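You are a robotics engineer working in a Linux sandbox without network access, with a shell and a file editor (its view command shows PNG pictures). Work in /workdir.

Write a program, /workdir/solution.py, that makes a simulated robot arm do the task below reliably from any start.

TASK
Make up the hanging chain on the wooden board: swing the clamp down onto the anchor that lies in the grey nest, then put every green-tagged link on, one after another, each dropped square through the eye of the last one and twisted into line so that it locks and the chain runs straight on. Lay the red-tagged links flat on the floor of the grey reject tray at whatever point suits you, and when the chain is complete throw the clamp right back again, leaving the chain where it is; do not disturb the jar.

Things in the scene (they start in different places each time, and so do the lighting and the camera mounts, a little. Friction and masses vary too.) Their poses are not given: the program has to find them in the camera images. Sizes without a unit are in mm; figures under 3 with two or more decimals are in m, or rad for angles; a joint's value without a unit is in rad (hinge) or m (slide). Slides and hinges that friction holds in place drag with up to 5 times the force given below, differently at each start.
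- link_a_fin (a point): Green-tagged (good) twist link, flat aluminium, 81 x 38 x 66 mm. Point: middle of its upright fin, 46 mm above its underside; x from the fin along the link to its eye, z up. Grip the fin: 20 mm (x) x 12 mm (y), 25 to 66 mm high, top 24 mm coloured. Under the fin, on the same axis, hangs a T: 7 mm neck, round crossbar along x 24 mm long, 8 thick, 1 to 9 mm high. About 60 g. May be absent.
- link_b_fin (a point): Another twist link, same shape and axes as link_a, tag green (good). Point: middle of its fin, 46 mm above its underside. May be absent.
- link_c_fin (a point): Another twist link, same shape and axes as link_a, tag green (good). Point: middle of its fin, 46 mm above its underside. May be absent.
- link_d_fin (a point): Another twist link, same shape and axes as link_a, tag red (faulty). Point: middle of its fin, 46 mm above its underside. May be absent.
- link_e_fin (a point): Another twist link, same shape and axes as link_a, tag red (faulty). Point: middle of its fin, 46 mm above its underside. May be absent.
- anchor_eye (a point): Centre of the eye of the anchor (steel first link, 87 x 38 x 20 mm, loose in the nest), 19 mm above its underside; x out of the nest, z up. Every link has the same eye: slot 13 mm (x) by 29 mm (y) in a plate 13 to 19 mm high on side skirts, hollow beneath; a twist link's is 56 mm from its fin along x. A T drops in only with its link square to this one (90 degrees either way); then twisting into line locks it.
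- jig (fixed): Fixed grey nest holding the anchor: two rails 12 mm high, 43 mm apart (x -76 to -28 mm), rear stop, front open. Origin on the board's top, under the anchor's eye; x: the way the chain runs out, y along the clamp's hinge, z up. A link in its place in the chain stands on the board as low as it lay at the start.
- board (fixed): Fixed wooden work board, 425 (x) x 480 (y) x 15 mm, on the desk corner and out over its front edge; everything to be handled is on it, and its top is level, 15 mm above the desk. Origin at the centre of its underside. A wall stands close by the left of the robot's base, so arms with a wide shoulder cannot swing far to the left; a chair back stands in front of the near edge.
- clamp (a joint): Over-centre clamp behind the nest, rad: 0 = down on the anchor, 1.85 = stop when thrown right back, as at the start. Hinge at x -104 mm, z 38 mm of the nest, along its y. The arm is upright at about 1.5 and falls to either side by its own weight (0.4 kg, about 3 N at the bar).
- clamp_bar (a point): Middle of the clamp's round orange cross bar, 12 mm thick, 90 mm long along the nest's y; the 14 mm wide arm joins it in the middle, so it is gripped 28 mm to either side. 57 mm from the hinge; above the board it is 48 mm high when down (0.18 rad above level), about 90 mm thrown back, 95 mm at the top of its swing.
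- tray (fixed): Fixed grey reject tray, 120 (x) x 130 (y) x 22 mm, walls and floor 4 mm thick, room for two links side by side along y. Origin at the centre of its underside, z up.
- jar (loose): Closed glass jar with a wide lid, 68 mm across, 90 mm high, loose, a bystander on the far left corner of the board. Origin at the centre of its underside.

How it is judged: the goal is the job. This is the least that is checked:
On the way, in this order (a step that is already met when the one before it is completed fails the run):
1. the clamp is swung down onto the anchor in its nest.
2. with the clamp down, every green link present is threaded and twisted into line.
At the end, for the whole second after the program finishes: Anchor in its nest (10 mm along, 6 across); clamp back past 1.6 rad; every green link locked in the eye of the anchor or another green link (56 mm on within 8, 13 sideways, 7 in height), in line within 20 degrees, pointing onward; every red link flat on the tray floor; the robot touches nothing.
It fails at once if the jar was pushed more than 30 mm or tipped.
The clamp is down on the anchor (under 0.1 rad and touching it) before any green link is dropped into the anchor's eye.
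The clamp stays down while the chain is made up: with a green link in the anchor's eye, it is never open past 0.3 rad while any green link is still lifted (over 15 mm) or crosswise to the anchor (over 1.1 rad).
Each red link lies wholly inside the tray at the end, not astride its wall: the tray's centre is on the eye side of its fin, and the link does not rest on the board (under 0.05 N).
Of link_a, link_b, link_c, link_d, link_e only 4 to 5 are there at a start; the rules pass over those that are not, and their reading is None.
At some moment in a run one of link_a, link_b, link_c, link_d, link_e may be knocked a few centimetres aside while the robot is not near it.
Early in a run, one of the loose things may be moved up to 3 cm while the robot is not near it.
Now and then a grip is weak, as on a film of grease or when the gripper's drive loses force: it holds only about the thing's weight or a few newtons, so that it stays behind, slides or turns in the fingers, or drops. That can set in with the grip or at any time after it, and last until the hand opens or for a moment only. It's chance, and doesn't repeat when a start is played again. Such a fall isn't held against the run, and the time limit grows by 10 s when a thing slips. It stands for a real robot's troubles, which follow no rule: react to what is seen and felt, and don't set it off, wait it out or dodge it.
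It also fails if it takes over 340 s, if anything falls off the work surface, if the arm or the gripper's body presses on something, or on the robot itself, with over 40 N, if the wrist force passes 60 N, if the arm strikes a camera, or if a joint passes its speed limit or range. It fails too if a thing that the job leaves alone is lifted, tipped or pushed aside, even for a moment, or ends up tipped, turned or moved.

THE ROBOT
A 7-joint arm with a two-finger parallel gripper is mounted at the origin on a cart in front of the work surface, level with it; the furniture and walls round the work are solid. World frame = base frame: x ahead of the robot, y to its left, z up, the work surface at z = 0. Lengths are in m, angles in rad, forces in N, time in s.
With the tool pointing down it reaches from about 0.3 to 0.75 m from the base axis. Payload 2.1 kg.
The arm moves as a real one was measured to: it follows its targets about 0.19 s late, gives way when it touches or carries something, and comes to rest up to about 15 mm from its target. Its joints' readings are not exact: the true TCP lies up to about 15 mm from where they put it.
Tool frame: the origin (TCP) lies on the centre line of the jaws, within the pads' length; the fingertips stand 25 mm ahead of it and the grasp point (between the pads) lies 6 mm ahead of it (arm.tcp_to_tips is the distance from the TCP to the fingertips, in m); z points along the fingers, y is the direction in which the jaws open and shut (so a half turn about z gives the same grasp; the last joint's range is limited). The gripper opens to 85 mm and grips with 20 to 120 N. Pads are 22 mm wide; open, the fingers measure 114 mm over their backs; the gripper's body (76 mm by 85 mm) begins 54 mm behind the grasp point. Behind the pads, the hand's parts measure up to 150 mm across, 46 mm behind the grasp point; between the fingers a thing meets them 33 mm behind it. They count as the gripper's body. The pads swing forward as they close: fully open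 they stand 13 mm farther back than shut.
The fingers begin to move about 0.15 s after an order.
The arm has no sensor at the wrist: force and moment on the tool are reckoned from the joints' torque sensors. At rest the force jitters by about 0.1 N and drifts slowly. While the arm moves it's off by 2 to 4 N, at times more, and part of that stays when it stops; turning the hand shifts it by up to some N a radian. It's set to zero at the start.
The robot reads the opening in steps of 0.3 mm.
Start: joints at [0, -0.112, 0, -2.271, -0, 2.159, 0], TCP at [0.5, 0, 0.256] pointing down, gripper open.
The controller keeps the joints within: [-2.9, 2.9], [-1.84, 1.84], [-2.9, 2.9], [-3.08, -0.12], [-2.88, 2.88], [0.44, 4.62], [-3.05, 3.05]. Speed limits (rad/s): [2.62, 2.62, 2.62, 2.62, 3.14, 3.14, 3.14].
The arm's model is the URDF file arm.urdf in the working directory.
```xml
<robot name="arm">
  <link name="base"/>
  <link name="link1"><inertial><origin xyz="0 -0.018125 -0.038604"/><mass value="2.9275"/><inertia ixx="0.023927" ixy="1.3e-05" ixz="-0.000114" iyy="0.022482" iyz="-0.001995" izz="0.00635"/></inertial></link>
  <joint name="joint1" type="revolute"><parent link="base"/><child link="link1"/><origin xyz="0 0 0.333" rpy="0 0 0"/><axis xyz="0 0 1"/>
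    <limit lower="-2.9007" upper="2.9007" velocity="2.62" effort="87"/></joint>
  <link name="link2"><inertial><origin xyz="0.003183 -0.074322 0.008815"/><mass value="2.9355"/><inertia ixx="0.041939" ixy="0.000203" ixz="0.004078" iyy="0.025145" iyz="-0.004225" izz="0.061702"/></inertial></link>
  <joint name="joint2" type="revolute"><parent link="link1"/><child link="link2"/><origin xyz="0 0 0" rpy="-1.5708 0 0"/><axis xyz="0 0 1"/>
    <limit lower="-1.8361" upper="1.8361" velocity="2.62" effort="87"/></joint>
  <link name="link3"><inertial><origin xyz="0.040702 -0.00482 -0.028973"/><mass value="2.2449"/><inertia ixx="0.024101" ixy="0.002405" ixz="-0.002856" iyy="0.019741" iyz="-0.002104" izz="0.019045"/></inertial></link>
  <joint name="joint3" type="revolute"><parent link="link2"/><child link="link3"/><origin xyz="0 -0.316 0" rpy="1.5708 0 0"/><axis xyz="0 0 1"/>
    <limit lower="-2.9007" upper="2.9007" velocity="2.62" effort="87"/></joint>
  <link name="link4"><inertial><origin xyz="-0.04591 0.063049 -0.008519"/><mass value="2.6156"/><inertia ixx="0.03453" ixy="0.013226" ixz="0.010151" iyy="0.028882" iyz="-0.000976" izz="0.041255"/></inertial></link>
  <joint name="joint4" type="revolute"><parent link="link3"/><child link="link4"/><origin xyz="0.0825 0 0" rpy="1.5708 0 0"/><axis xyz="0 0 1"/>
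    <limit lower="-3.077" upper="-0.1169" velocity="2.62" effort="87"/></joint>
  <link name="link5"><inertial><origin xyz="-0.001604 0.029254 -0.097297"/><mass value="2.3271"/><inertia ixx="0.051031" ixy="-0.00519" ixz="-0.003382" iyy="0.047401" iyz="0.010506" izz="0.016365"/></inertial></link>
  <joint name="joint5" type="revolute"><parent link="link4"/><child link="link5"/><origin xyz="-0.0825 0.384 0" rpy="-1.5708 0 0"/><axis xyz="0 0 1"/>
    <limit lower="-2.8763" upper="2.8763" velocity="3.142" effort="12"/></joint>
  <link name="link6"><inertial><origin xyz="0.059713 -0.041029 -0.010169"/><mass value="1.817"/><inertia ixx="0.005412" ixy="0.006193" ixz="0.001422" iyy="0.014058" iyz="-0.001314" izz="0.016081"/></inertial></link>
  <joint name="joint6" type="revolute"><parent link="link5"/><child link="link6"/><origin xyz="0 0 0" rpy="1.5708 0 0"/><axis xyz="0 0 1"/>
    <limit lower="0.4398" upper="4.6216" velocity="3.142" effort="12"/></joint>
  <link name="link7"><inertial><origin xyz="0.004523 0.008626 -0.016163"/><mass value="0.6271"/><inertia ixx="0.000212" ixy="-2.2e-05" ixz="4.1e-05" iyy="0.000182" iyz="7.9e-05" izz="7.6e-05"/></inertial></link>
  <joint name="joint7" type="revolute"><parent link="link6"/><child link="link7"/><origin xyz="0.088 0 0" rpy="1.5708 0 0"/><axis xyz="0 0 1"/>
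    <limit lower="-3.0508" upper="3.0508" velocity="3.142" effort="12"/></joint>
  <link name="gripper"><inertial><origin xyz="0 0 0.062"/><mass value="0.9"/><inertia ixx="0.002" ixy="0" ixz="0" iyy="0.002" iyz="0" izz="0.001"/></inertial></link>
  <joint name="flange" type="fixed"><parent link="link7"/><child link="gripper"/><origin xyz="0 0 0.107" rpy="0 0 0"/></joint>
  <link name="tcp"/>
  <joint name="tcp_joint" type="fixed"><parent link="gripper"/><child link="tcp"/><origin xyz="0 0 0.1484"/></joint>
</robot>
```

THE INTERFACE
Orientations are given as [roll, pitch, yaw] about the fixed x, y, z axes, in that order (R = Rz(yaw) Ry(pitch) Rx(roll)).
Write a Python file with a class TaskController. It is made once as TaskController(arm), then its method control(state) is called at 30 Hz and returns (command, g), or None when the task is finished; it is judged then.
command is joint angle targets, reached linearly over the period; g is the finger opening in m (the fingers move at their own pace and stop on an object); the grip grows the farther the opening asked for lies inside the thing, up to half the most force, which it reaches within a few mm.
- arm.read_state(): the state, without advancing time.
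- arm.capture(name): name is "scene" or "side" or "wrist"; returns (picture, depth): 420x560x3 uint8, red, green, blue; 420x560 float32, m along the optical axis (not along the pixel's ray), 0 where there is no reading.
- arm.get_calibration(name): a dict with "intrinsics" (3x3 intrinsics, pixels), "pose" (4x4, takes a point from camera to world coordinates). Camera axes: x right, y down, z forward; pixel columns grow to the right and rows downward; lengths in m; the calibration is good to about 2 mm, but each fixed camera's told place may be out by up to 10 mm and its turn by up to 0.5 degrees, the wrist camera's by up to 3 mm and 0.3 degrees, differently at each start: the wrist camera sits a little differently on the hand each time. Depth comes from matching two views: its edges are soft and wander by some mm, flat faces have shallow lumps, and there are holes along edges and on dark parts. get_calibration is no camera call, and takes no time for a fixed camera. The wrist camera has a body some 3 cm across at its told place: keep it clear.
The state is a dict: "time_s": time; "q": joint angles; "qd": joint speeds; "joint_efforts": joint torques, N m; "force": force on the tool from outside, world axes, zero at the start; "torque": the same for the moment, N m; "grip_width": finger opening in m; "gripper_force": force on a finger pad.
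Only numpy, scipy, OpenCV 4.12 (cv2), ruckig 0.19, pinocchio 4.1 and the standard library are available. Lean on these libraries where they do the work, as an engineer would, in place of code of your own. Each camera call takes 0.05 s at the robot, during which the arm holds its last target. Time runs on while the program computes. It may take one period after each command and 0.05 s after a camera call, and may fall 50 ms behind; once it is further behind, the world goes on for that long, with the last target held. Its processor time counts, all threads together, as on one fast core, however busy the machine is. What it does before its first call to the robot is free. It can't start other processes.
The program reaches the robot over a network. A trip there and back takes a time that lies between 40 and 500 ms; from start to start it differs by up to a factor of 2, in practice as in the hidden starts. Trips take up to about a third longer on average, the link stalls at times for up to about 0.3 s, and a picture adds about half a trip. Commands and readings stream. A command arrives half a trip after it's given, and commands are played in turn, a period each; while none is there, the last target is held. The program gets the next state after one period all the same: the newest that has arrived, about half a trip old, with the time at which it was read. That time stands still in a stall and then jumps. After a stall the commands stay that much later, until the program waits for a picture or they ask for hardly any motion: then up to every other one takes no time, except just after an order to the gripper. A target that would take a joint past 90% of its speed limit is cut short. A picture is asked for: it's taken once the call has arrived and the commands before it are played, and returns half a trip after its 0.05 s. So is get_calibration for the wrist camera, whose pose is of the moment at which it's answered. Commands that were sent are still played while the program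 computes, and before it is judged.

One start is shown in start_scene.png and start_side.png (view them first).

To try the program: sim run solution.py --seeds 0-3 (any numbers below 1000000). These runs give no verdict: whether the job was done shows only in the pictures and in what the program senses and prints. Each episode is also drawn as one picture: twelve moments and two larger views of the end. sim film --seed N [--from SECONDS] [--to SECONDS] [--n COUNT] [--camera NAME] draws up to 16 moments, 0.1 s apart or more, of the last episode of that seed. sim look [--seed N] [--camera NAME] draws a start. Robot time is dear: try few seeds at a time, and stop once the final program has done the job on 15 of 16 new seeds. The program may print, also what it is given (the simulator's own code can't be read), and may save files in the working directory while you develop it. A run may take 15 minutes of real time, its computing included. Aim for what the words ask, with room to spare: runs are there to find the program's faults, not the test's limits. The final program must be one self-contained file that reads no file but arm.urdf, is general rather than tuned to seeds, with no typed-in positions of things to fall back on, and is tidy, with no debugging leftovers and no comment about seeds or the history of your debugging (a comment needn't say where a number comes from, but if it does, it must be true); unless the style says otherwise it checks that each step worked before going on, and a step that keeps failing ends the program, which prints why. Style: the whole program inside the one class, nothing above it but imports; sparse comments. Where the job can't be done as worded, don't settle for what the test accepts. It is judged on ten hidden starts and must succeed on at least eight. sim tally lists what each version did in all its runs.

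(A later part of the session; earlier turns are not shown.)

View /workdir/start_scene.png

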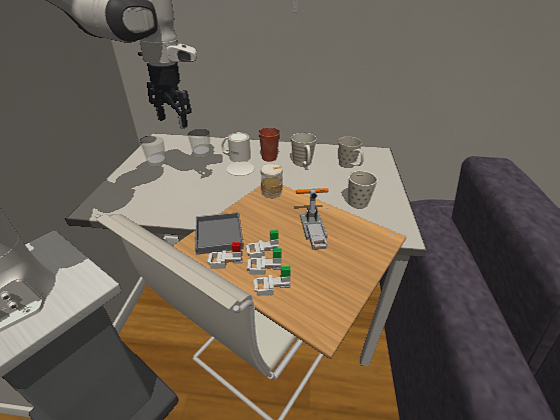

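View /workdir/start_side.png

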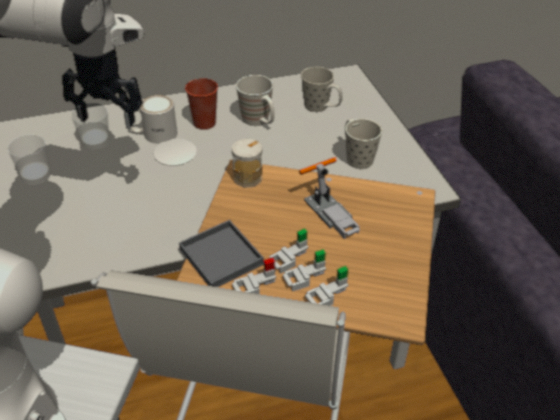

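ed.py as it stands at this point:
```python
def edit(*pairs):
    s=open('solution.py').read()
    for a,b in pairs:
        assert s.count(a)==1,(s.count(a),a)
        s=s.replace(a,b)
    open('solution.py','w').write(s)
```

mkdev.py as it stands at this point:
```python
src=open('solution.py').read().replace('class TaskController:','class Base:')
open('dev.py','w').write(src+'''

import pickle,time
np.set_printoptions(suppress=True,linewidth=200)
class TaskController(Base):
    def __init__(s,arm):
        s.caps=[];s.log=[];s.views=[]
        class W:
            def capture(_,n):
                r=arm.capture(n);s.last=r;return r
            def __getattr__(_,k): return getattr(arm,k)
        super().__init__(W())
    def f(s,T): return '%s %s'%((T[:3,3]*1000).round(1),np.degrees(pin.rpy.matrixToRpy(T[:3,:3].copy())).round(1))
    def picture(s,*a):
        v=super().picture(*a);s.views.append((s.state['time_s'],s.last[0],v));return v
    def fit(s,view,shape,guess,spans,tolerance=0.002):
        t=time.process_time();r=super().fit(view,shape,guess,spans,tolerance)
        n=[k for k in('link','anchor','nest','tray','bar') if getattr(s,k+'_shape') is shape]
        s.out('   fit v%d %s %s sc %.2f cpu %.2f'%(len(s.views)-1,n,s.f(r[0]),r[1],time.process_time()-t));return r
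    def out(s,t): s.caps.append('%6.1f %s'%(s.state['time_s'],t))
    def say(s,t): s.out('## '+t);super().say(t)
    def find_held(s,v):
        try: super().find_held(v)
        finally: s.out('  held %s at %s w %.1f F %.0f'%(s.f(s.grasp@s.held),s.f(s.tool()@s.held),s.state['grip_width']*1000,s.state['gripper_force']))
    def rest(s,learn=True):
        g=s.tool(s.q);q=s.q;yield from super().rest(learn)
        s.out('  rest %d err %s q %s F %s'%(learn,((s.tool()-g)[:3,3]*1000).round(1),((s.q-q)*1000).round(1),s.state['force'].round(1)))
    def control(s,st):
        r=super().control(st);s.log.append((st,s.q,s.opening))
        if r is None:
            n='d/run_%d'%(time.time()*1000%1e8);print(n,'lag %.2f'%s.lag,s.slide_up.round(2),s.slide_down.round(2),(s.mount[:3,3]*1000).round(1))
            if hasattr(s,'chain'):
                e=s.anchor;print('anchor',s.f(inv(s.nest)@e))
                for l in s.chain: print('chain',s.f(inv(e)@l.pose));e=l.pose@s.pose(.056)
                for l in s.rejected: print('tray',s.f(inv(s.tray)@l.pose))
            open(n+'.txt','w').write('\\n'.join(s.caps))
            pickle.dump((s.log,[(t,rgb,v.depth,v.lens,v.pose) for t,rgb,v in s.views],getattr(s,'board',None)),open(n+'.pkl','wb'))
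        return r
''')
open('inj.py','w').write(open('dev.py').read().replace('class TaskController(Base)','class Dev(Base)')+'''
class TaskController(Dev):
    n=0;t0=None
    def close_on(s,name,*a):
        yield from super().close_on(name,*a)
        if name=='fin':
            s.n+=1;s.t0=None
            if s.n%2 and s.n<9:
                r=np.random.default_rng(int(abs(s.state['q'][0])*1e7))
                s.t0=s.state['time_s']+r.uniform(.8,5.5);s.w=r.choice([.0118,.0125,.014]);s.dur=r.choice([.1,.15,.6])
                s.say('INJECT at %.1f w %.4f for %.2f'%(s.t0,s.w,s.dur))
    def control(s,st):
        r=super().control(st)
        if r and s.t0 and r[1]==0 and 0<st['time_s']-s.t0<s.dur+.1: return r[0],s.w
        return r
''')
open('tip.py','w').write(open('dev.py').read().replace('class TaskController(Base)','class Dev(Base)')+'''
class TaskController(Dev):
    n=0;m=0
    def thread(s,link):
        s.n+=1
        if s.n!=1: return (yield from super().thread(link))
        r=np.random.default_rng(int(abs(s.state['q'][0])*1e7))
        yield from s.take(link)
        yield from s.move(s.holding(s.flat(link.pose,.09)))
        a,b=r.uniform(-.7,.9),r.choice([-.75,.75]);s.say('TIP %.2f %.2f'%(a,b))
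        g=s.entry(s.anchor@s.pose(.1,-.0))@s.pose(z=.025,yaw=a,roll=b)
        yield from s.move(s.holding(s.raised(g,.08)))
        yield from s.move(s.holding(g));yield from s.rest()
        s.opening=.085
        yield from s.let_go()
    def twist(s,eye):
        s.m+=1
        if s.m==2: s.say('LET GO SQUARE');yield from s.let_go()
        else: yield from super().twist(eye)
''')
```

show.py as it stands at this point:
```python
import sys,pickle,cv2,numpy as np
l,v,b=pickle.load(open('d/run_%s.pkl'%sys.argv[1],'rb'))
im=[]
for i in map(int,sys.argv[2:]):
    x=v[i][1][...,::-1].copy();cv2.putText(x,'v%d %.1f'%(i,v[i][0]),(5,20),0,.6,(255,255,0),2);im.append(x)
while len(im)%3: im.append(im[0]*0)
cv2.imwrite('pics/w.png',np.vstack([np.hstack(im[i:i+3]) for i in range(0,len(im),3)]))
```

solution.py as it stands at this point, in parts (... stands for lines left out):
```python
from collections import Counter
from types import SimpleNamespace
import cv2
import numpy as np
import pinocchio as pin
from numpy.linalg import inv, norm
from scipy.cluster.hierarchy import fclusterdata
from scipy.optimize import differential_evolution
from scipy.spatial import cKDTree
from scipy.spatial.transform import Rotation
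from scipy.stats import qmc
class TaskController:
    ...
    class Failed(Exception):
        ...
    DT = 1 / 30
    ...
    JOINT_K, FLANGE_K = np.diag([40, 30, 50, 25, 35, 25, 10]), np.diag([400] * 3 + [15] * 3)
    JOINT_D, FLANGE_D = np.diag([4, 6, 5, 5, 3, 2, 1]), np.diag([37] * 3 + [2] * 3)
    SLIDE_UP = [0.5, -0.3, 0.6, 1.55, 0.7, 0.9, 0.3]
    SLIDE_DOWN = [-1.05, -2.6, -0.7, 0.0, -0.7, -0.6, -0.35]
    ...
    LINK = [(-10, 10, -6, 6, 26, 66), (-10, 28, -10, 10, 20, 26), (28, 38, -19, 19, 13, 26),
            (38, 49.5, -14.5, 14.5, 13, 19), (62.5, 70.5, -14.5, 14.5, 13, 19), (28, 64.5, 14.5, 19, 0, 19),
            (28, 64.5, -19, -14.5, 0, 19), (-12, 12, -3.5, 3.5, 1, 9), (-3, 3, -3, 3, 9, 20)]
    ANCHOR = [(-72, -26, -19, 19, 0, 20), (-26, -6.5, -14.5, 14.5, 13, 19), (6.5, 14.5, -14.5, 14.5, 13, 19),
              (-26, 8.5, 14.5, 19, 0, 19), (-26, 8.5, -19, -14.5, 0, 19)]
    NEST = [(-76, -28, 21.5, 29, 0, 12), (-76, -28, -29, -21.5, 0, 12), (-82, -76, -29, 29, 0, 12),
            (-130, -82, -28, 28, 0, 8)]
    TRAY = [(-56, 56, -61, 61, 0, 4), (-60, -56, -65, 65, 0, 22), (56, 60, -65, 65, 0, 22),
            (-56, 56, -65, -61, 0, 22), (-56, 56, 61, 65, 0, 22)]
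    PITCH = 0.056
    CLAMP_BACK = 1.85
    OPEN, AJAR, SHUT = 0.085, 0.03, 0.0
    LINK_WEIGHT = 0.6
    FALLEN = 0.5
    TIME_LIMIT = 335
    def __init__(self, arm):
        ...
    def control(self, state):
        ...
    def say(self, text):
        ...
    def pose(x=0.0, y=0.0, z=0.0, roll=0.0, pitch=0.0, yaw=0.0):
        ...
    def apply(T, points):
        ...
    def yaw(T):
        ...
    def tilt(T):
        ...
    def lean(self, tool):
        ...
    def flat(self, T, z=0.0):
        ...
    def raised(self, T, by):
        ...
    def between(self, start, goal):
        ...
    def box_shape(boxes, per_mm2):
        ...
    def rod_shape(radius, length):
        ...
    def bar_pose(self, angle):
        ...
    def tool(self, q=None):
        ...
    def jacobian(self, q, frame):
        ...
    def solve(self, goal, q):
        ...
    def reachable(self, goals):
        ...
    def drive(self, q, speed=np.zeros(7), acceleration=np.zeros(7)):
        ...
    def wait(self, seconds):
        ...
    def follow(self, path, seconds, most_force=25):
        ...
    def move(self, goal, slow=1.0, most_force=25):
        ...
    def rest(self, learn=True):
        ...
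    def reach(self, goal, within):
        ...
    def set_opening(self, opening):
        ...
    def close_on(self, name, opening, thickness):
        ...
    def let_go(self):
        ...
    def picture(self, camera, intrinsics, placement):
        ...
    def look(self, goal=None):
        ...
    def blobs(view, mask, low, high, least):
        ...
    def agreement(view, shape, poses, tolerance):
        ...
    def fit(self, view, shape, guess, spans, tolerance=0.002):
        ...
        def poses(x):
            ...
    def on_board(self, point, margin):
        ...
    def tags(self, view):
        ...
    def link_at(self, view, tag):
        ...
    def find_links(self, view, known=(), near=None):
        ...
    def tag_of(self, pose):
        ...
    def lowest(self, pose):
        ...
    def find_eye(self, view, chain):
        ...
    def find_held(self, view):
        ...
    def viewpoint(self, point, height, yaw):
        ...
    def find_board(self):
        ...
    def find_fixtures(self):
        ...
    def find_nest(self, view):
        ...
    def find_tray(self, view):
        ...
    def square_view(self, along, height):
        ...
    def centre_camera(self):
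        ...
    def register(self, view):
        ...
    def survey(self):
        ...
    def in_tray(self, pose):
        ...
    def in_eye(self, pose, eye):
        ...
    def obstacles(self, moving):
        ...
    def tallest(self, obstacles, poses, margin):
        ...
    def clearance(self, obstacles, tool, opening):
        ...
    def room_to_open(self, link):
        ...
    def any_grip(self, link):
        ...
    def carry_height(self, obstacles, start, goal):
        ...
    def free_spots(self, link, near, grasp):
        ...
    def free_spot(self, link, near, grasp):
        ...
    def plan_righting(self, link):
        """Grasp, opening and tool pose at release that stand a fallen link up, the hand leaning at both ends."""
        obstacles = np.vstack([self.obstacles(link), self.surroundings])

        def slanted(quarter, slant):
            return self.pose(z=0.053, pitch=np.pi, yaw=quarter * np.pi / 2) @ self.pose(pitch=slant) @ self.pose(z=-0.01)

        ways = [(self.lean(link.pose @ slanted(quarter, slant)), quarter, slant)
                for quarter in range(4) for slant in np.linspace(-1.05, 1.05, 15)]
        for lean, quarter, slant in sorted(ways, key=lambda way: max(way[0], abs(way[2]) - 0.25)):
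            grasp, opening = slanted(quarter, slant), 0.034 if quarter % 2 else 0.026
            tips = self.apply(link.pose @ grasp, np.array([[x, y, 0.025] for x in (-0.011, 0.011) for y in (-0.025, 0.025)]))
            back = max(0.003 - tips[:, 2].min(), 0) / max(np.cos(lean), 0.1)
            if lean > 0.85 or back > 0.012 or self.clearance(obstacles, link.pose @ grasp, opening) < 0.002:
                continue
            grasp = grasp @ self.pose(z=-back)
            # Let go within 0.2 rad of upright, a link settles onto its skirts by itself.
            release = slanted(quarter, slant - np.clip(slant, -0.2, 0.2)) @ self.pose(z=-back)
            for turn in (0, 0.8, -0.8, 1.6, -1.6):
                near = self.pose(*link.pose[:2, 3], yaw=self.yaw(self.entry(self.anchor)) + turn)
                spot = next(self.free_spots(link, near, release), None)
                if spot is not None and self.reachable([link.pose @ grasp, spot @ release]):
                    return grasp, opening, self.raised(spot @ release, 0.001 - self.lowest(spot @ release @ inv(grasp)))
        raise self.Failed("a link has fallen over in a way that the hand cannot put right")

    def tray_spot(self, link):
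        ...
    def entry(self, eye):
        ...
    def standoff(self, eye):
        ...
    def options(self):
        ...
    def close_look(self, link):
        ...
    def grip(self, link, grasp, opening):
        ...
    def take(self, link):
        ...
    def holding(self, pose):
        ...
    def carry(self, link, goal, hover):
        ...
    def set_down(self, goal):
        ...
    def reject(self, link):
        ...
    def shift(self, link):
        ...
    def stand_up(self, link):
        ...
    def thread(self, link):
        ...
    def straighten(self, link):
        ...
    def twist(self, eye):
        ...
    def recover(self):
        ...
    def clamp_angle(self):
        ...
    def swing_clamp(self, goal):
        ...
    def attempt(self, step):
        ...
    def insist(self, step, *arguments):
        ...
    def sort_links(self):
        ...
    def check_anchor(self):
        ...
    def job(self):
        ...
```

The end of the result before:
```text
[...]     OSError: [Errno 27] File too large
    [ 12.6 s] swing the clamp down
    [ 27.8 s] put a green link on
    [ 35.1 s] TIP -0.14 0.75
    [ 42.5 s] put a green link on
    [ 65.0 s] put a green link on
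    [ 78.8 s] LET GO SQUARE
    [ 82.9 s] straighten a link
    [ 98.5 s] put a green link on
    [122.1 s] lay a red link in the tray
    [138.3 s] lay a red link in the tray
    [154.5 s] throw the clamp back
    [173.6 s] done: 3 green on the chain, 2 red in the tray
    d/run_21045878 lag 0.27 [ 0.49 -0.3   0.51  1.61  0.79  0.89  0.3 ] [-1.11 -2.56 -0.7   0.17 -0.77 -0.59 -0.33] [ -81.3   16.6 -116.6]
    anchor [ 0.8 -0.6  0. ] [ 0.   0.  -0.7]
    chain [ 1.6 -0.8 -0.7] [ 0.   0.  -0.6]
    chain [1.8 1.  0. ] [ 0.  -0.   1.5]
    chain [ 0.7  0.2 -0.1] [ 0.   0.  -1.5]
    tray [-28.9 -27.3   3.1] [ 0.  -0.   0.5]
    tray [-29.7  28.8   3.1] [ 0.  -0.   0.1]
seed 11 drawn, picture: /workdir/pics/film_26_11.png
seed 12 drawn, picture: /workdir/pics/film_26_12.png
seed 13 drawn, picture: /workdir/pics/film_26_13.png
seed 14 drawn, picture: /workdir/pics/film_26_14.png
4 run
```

```bash
cd /workdir; head -14 d/run_21045878.txt; rm d/run_210*.pkl; python3 - <<'E'
s=open('mkdev.py').read()
s=s.replace("(t,rgb,v.depth,v.lens,v.pose)","(t,cv2.imencode('.jpg',rgb,[1,95])[1],np.clip(v.depth*2e4,0,65535).astype('u2'),v.lens,v.pose)")
a=s.index("        yield from s.take(link)");b=s.rindex("''')")
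s=s[:a]+'''        yield from s.close_look(link)
        a,b=r.uniform(-.9,1.2),r.choice([-1,1]);s.say('TIP %.2f %.2f'%(a,b))
        g=s.entry(s.anchor@s.pose(.1,-.0))@s.pose(yaw=a)
        yield from s.grip(link,s.pose(z=.053,pitch=np.pi,yaw=b*np.pi/2)@s.pose(pitch=-.45)@s.pose(z=-.012),.034)
        yield from s.move(s.holding(s.flat(link.pose,.09)))
        g=min([g@s.pose(z=.026,roll=k) for k in(-1.25,1.25)],key=lambda T:s.lean(s.holding(T)))
        yield from s.move(s.holding(s.raised(g,.09)))
        yield from s.move(s.holding(g));yield from s.rest()
        yield from s.let_go()
    def stand_up(s,link):
        yield from super().stand_up(link);s.m=1
    def options(s):
        if s.m and all(s.tilt(l.pose)<.1 for l in s.links): raise s.Failed('TEST OVER: all upright')
        return sorted(super().options(),key=lambda o:('fallen' not in o[0],'green' not in o[0]))
'''+s[b:]
open('mkdev.py','w').write(s)
t=open('show.py').read().replace("v[i][1][...,::-1]","cv2.imdecode(v[i][1],1)[...,::-1]");open('show.py','w').write(t)
from ed import edit
edit(("within 0.2 rad of","within 0.3 rad of"),("np.clip(slant, -0.2, 0.2)","np.clip(slant, -0.3, 0.3)"),("abs(way[2]) - 0.25","abs(way[2]) - 0.3"))
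E
python3 mkdev.py; sim run tip.py --seeds 11-14
```

```text
   3.2   rest 1 err [-0.1 -0.1 -0.3] q [ 0.4  0.1 -0.7 -0.6  0.   0.5 -0.1] F [-1.7  2.9 -1.8]
   3.2    fit v2 ['tray'] [ 405.8 -256.7    0. ] [ 0.  -0.  37.8] sc 0.71 cpu 0.05
   3.2    fit v2 ['tray'] [ 399.  -255.3    0. ] [  0.  -0. 128.] sc 0.80 cpu 0.04
   5.1   rest 1 err [ 0.   0.2 -0.4] q [-0.3  0.2 -0.  -0.6  1.5  0.3 -0.3] F [-0.9  1.8 -1.2]
   7.4   rest 1 err [-0.6  0.7 -0.4] q [ 0.  -2.1  0.  -3.7  0.7  0.9 -1.7] F [ 0.7 -1.4 -1.1]
   7.4    fit v4 [] [ 711.3 -336.9    0. ] [ 0.  -0.  41.5] sc -0.39 cpu 0.02
   7.4    fit v4 [] [ 535.3 -499.2    0. ] [   0.     0.  -134.1] sc 0.71 cpu 0.04
   9.9   rest 1 err [0.  0.8 0.3] q [ 0.4 -0.8 -0.  -0.1  1.8 -2.6 -0.4] F [-1.3  1.6  1.2]
   9.9    fit v5 ['anchor'] [ 534.8 -492.4    0. ] [   0.     0.  -134.8] sc 0.80 cpu 0.03
   9.9    fit v5 ['anchor'] [ 535.6 -491.7   -0.4] [   0.     0.  -134.4] sc 0.70 cpu 0.06
  12.6   rest 1 err [0.1 0.1 0.5] q [ 0.3 -1.1 -0.  -0.7 -0.4 -0.   1.1] F [-0.   1.9  0.3]
  12.6    fit v6 ['anchor'] [ 536.9 -494.5    0. ] [   0.     0.  -133.6] sc 0.84 cpu 0.04
  12.6    fit v6 ['anchor'] [ 537.1 -494.1   -0.4] [   0.     0.  -134.1] sc 0.74 cpu 0.09
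  12.6    fit v6 ['nest'] [ 538.1 -493.9    0. ] [   0.     0.  -133.4] sc 0.52 cpu 0.06
seed 11: ran (169.18 s, 3.06 s of it while the program computed)
  peaks (forces smoothed over 0.04 s; joint_speed as a share of its limit): {'wrist_N': 13.04, 'joint_speed': 0.49}
  printed:
    [  9.4 s] swing the clamp down
    [ 25.7 s] put a green link on
    [ 28.4 s] TIP -0.58 -1.00
    [ 34.7 s] out of reach
    [ 41.4 s] put a green link on
    [ 64.8 s] lay a red link in the tray
    [ 82.8 s] move a link clear of its neighbour
    [ 98.8 s] put a green link on
    [121.8 s] put a green link on
    [145.7 s] throw the clamp back
    [167.2 s] done: 3 green on the chain, 1 red in the tray
    d/run_21351738 lag 0.34 [ 0.49 -0.28  0.34  1.61  0.81  0.91  0.3 ] [-0.98 -2.45 -0.7   0.2  -0.68 -0.56 -0.33] [ -82.3   16.6 -116.6]
    anchor [-2.   0.9  0. ] [ 0.   0.  -1.2]
    chain [-0.2  0.9 -0.6] [ 0.  -0.   0.4]
    chain [ 0.1  0.5 -0.2] [ 0.   0.  -0.4]
    chain [-0.   1.6 -0.1] [ 0.   0.  -1.6]
    tray [-30.1 -27.3   3.2] [ 0.  -0.   0.1]
seed 12: ran (142.99 s, 10.38 s of it while the program computed)
  peaks (forces smoothed over 0.04 s; joint_speed as a share of its limit): {'wrist_N': 5.33, 'joint_speed': 0.46}
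  printed:
    [  8.6 s] swing the clamp down
    [ 23.5 s] put a green link on
    [ 26.1 s] TIP 1.00 -1.00
    [ 42.3 s] stand a fallen link up
    [ 45.1 s] a link has fallen over in a way that the hand cannot put right
    [ 49.6 s] stand a fallen link up
    [ 52.3 s] a link has fallen over in a way that the hand cannot put right
    [ 56.7 s] lay a red link in the tray
    [ 73.1 s] stand a fallen link up
    [ 75.9 s] a link has fallen over in a way that the hand cannot put right
    [ 80.3 s] stand a fallen link up
    [ 83.1 s] a link has fallen over in a way that the hand cannot put right
    [ 87.7 s] lay a red link in the tray
    [104.0 s] stand a fallen link up
    [106.8 s] a link has fallen over in a way that the hand cannot put right
    [111.2 s] stand a fallen link up
    [114.1 s] a link has fallen over in a way that the hand cannot put right
    [118.5 s] stand a fallen link up
    [121.3 s] a link has fallen over in a way that the hand cannot put right
    [125.7 s] stand a fallen link up
    [128.6 s] a link has fallen over in a way that the hand cannot put right
    [133.4 s] stand a fallen link up
    [136.3 s] a link has fallen over in a way that the hand cannot put right
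    [140.6 s] giving up: five tries to stand a fallen link up came to nothing
    d/run_21329107 lag 0.25 [ 0.52 -0.3   0.5   1.55  0.78  0.89  0.29] [-1.15 -2.48 -0.81  0.24 -0.75 -0.56 -0.32] [ -79.1   15.2 -116.6]
    anchor [-1.2  0.4  0. ] [ 0.   0.  -0.4]
    tray [-30.  -26.4   3.2] [ 0.  -0.   0.6]
    tray [-29.7  29.8   3.2] [ 0. -0.  0.]
seed 13: ran (169.34 s, 3.35 s of it while the program computed)
  peaks (forces smoothed over 0.04 s; joint_speed as a share of its limit): {'wrist_N': 13.05, 'joint_speed': 0.51}
  printed:
    [  9.4 s] swing the clamp down
    [ 25.7 s] put a green link on
    [ 28.4 s] TIP 0.69 1.00
    [ 34.4 s] out of reach
    [ 41.4 s] put a green link on
    [ 64.0 s] put a green link on
    [ 87.8 s] put a green link on
    [112.9 s] lay a red link in the tray
    [130.0 s] lay a red link in the tray
    [147.1 s] throw the clamp back
    [167.3 s] done: 3 green on the chain, 2 red in the tray
    d/run_21357772 lag 0.32 [ 0.48 -0.34  0.6   1.66  0.81  0.91  0.3 ] [-1.1  -2.59 -0.8   0.18 -0.75 -0.57 -0.33] [ -80.1   17.7 -116.6]
    anchor [-2.6  0.9  0. ] [ 0.   0.  -1.5]
    chain [-0.2 -0.9 -0.7] [ 0.  -0.   0.1]
    chain [ 0.4 -0.3 -0. ] [ 0.   0.  -0.7]
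    chain [ 0.   0.3 -0.1] [ 0.   0.  -0.1]
    tray [-29.2 -26.9   3.3] [ 0.  -0.   0.6]
    tray [-27.8  29.    3.3] [ 0.   0.  -0.6]
seed 14: ran (163.03 s, 3.38 s of it while the program computed)
  peaks (forces smoothed over 0.04 s; joint_speed as a share of its limit): {'wrist_N': 15.27, 'joint_speed': 0.51}
  printed:
    [ 12.6 s] swing the clamp down
    [ 27.9 s] put a green link on
    [ 30.5 s] TIP -0.86 -1.00
    [ 36.3 s] out of reach
    [ 42.8 s] put a green link on
    [ 64.9 s] put a green link on
    [ 86.4 s] put a green link on
    [109.0 s] lay a red link in the tray
    [125.0 s] lay a red link in the tray
    [141.2 s] throw the clamp back
    [161.2 s] done: 3 green on the chain, 2 red in the tray
    d/run_21346773 lag 0.27 [ 0.46 -0.31  0.37  1.61  0.8   0.9   0.3 ] [-1.09 -2.53 -0.7   0.16 -0.73 -0.59 -0.33] [ -81.2   17.1 -116.6]
    anchor [1.5 0.2 0. ] [ 0.  -0.   0.6]
    chain [ 0.2  1.7 -0.4] [ 0.  0. -1.]
    chain [ 0.9  0.3 -0.1] [ 0.  -0.   1.8]
    chain [ 1.6 -0.5 -0.5] [ 0.   0.  -1.6]
    tray [-30.1 -28.3   3.4] [ 0.  -0.   1.9]
    tray [-30.6  27.2   3.4] [ 0.  -0.   1.3]
seed 11 drawn, picture: /workdir/pics/film_30_11.png
seed 12 drawn, picture: /workdir/pics/film_30_12.png
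seed 13 drawn, picture: /workdir/pics/film_30_13.png
seed 14 drawn, picture: /workdir/pics/film_30_14.png
4 run
```

```bash
cd /workdir; awk '$1>44 && $1<46' d/run_21329107.txt; cat > off2.py <<'E'
import pickle,numpy as np,cv2,sys
from solution import *
class A:
    def capture(s,n): return s.x
a=A();s=TaskController(a)
def load(n,i):
    l,v,s.board=pickle.load(open('d/run_%s.pkl'%n,'rb'));t,rgb,d,(fx,fy,cx,cy),T=v[i]
    if rgb.ndim<3: rgb=cv2.imdecode(rgb,1);d=(d/2e4).astype('f4')
    a.x=rgb,d;return s.picture('w',np.array([[fx,0,cx],[0,fy,cy],[0,0,1]]),lambda:T)
if __name__=='__main__':
  for n,i in[(21346773,2),(21346773,3),(21346773,4),(19156582,2),(19242793,2),(19190124,2),(19484699,2),(19596720,2)]:
    v=load(n,i)
    for b in s.blobs(v,v.orange,.07,.11,30):
        ax=np.linalg.svd(b[:,:2]-b.mean(0)[:2],full_matrices=False)[2][0];print(n,i,len(b),b.mean(0).round(3),np.ptp(b[:,:2]@ax).round(3))
E
python3 off2.py; python3 show.py 21346773 2 3 4; cp pics/w.png pics/w2.png; python3 show.py 21329107 9 10 11
```

View /workdir/pics/w2.png

View /workdir/pics/w.png

```text
  45.1   rest 1 err [-0.   0.5  0.4] q [ 0.1 -0.   0.   1.6  1.1 -3.8 -0.4] F [-1.3  2.2 -1.3]
  45.1    fit v10 ['link'] [ 439.5 -491.2  -41.2] [ 0.  -0.  68.2] sc 0.10 cpu 0.04
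  45.1    fit v10 ['link'] [ 441.7 -544.6   18.5] [  90.    -0.1 -179.1] sc 0.67 cpu 0.06
  45.1    fit v10 ['link'] [ 440.  -544.1   17.6] [  89.2   -0.8 -179.9] sc 0.67 cpu 0.09
  45.1    fit v10 ['link'] [ 441.5 -544.3   18.7] [  90.3    0.5 -179.2] sc 0.67 cpu 0.06
  45.1    fit v10 ['link'] [ 440.4 -543.8   17.9] [ 89.5  -0.8 179.7] sc 0.67 cpu 0.06
  45.1    fit v10 ['link'] [ 441.4 -544.5   18.5] [  90.1   -0.  -178.8] sc 0.52 cpu 0.12
  45.1 ## a link has fallen over in a way that the hand cannot put right
21346773 2 105 [ 0.636 -0.429  0.097] 0.038
21346773 3 183 [ 0.6   -0.39   0.096] 0.033
21346773 4 357 [ 0.617 -0.409  0.096] 0.087
19156582 2 428 [ 0.613 -0.397  0.095] 0.096
19242793 2 421 [ 0.627 -0.42   0.092] 0.093
19190124 2 351 [ 0.638 -0.42   0.095] 0.09
19484699 2 445 [ 0.626 -0.409  0.095] 0.096
19596720 2 460 [ 0.615 -0.394  0.092] 0.092
```

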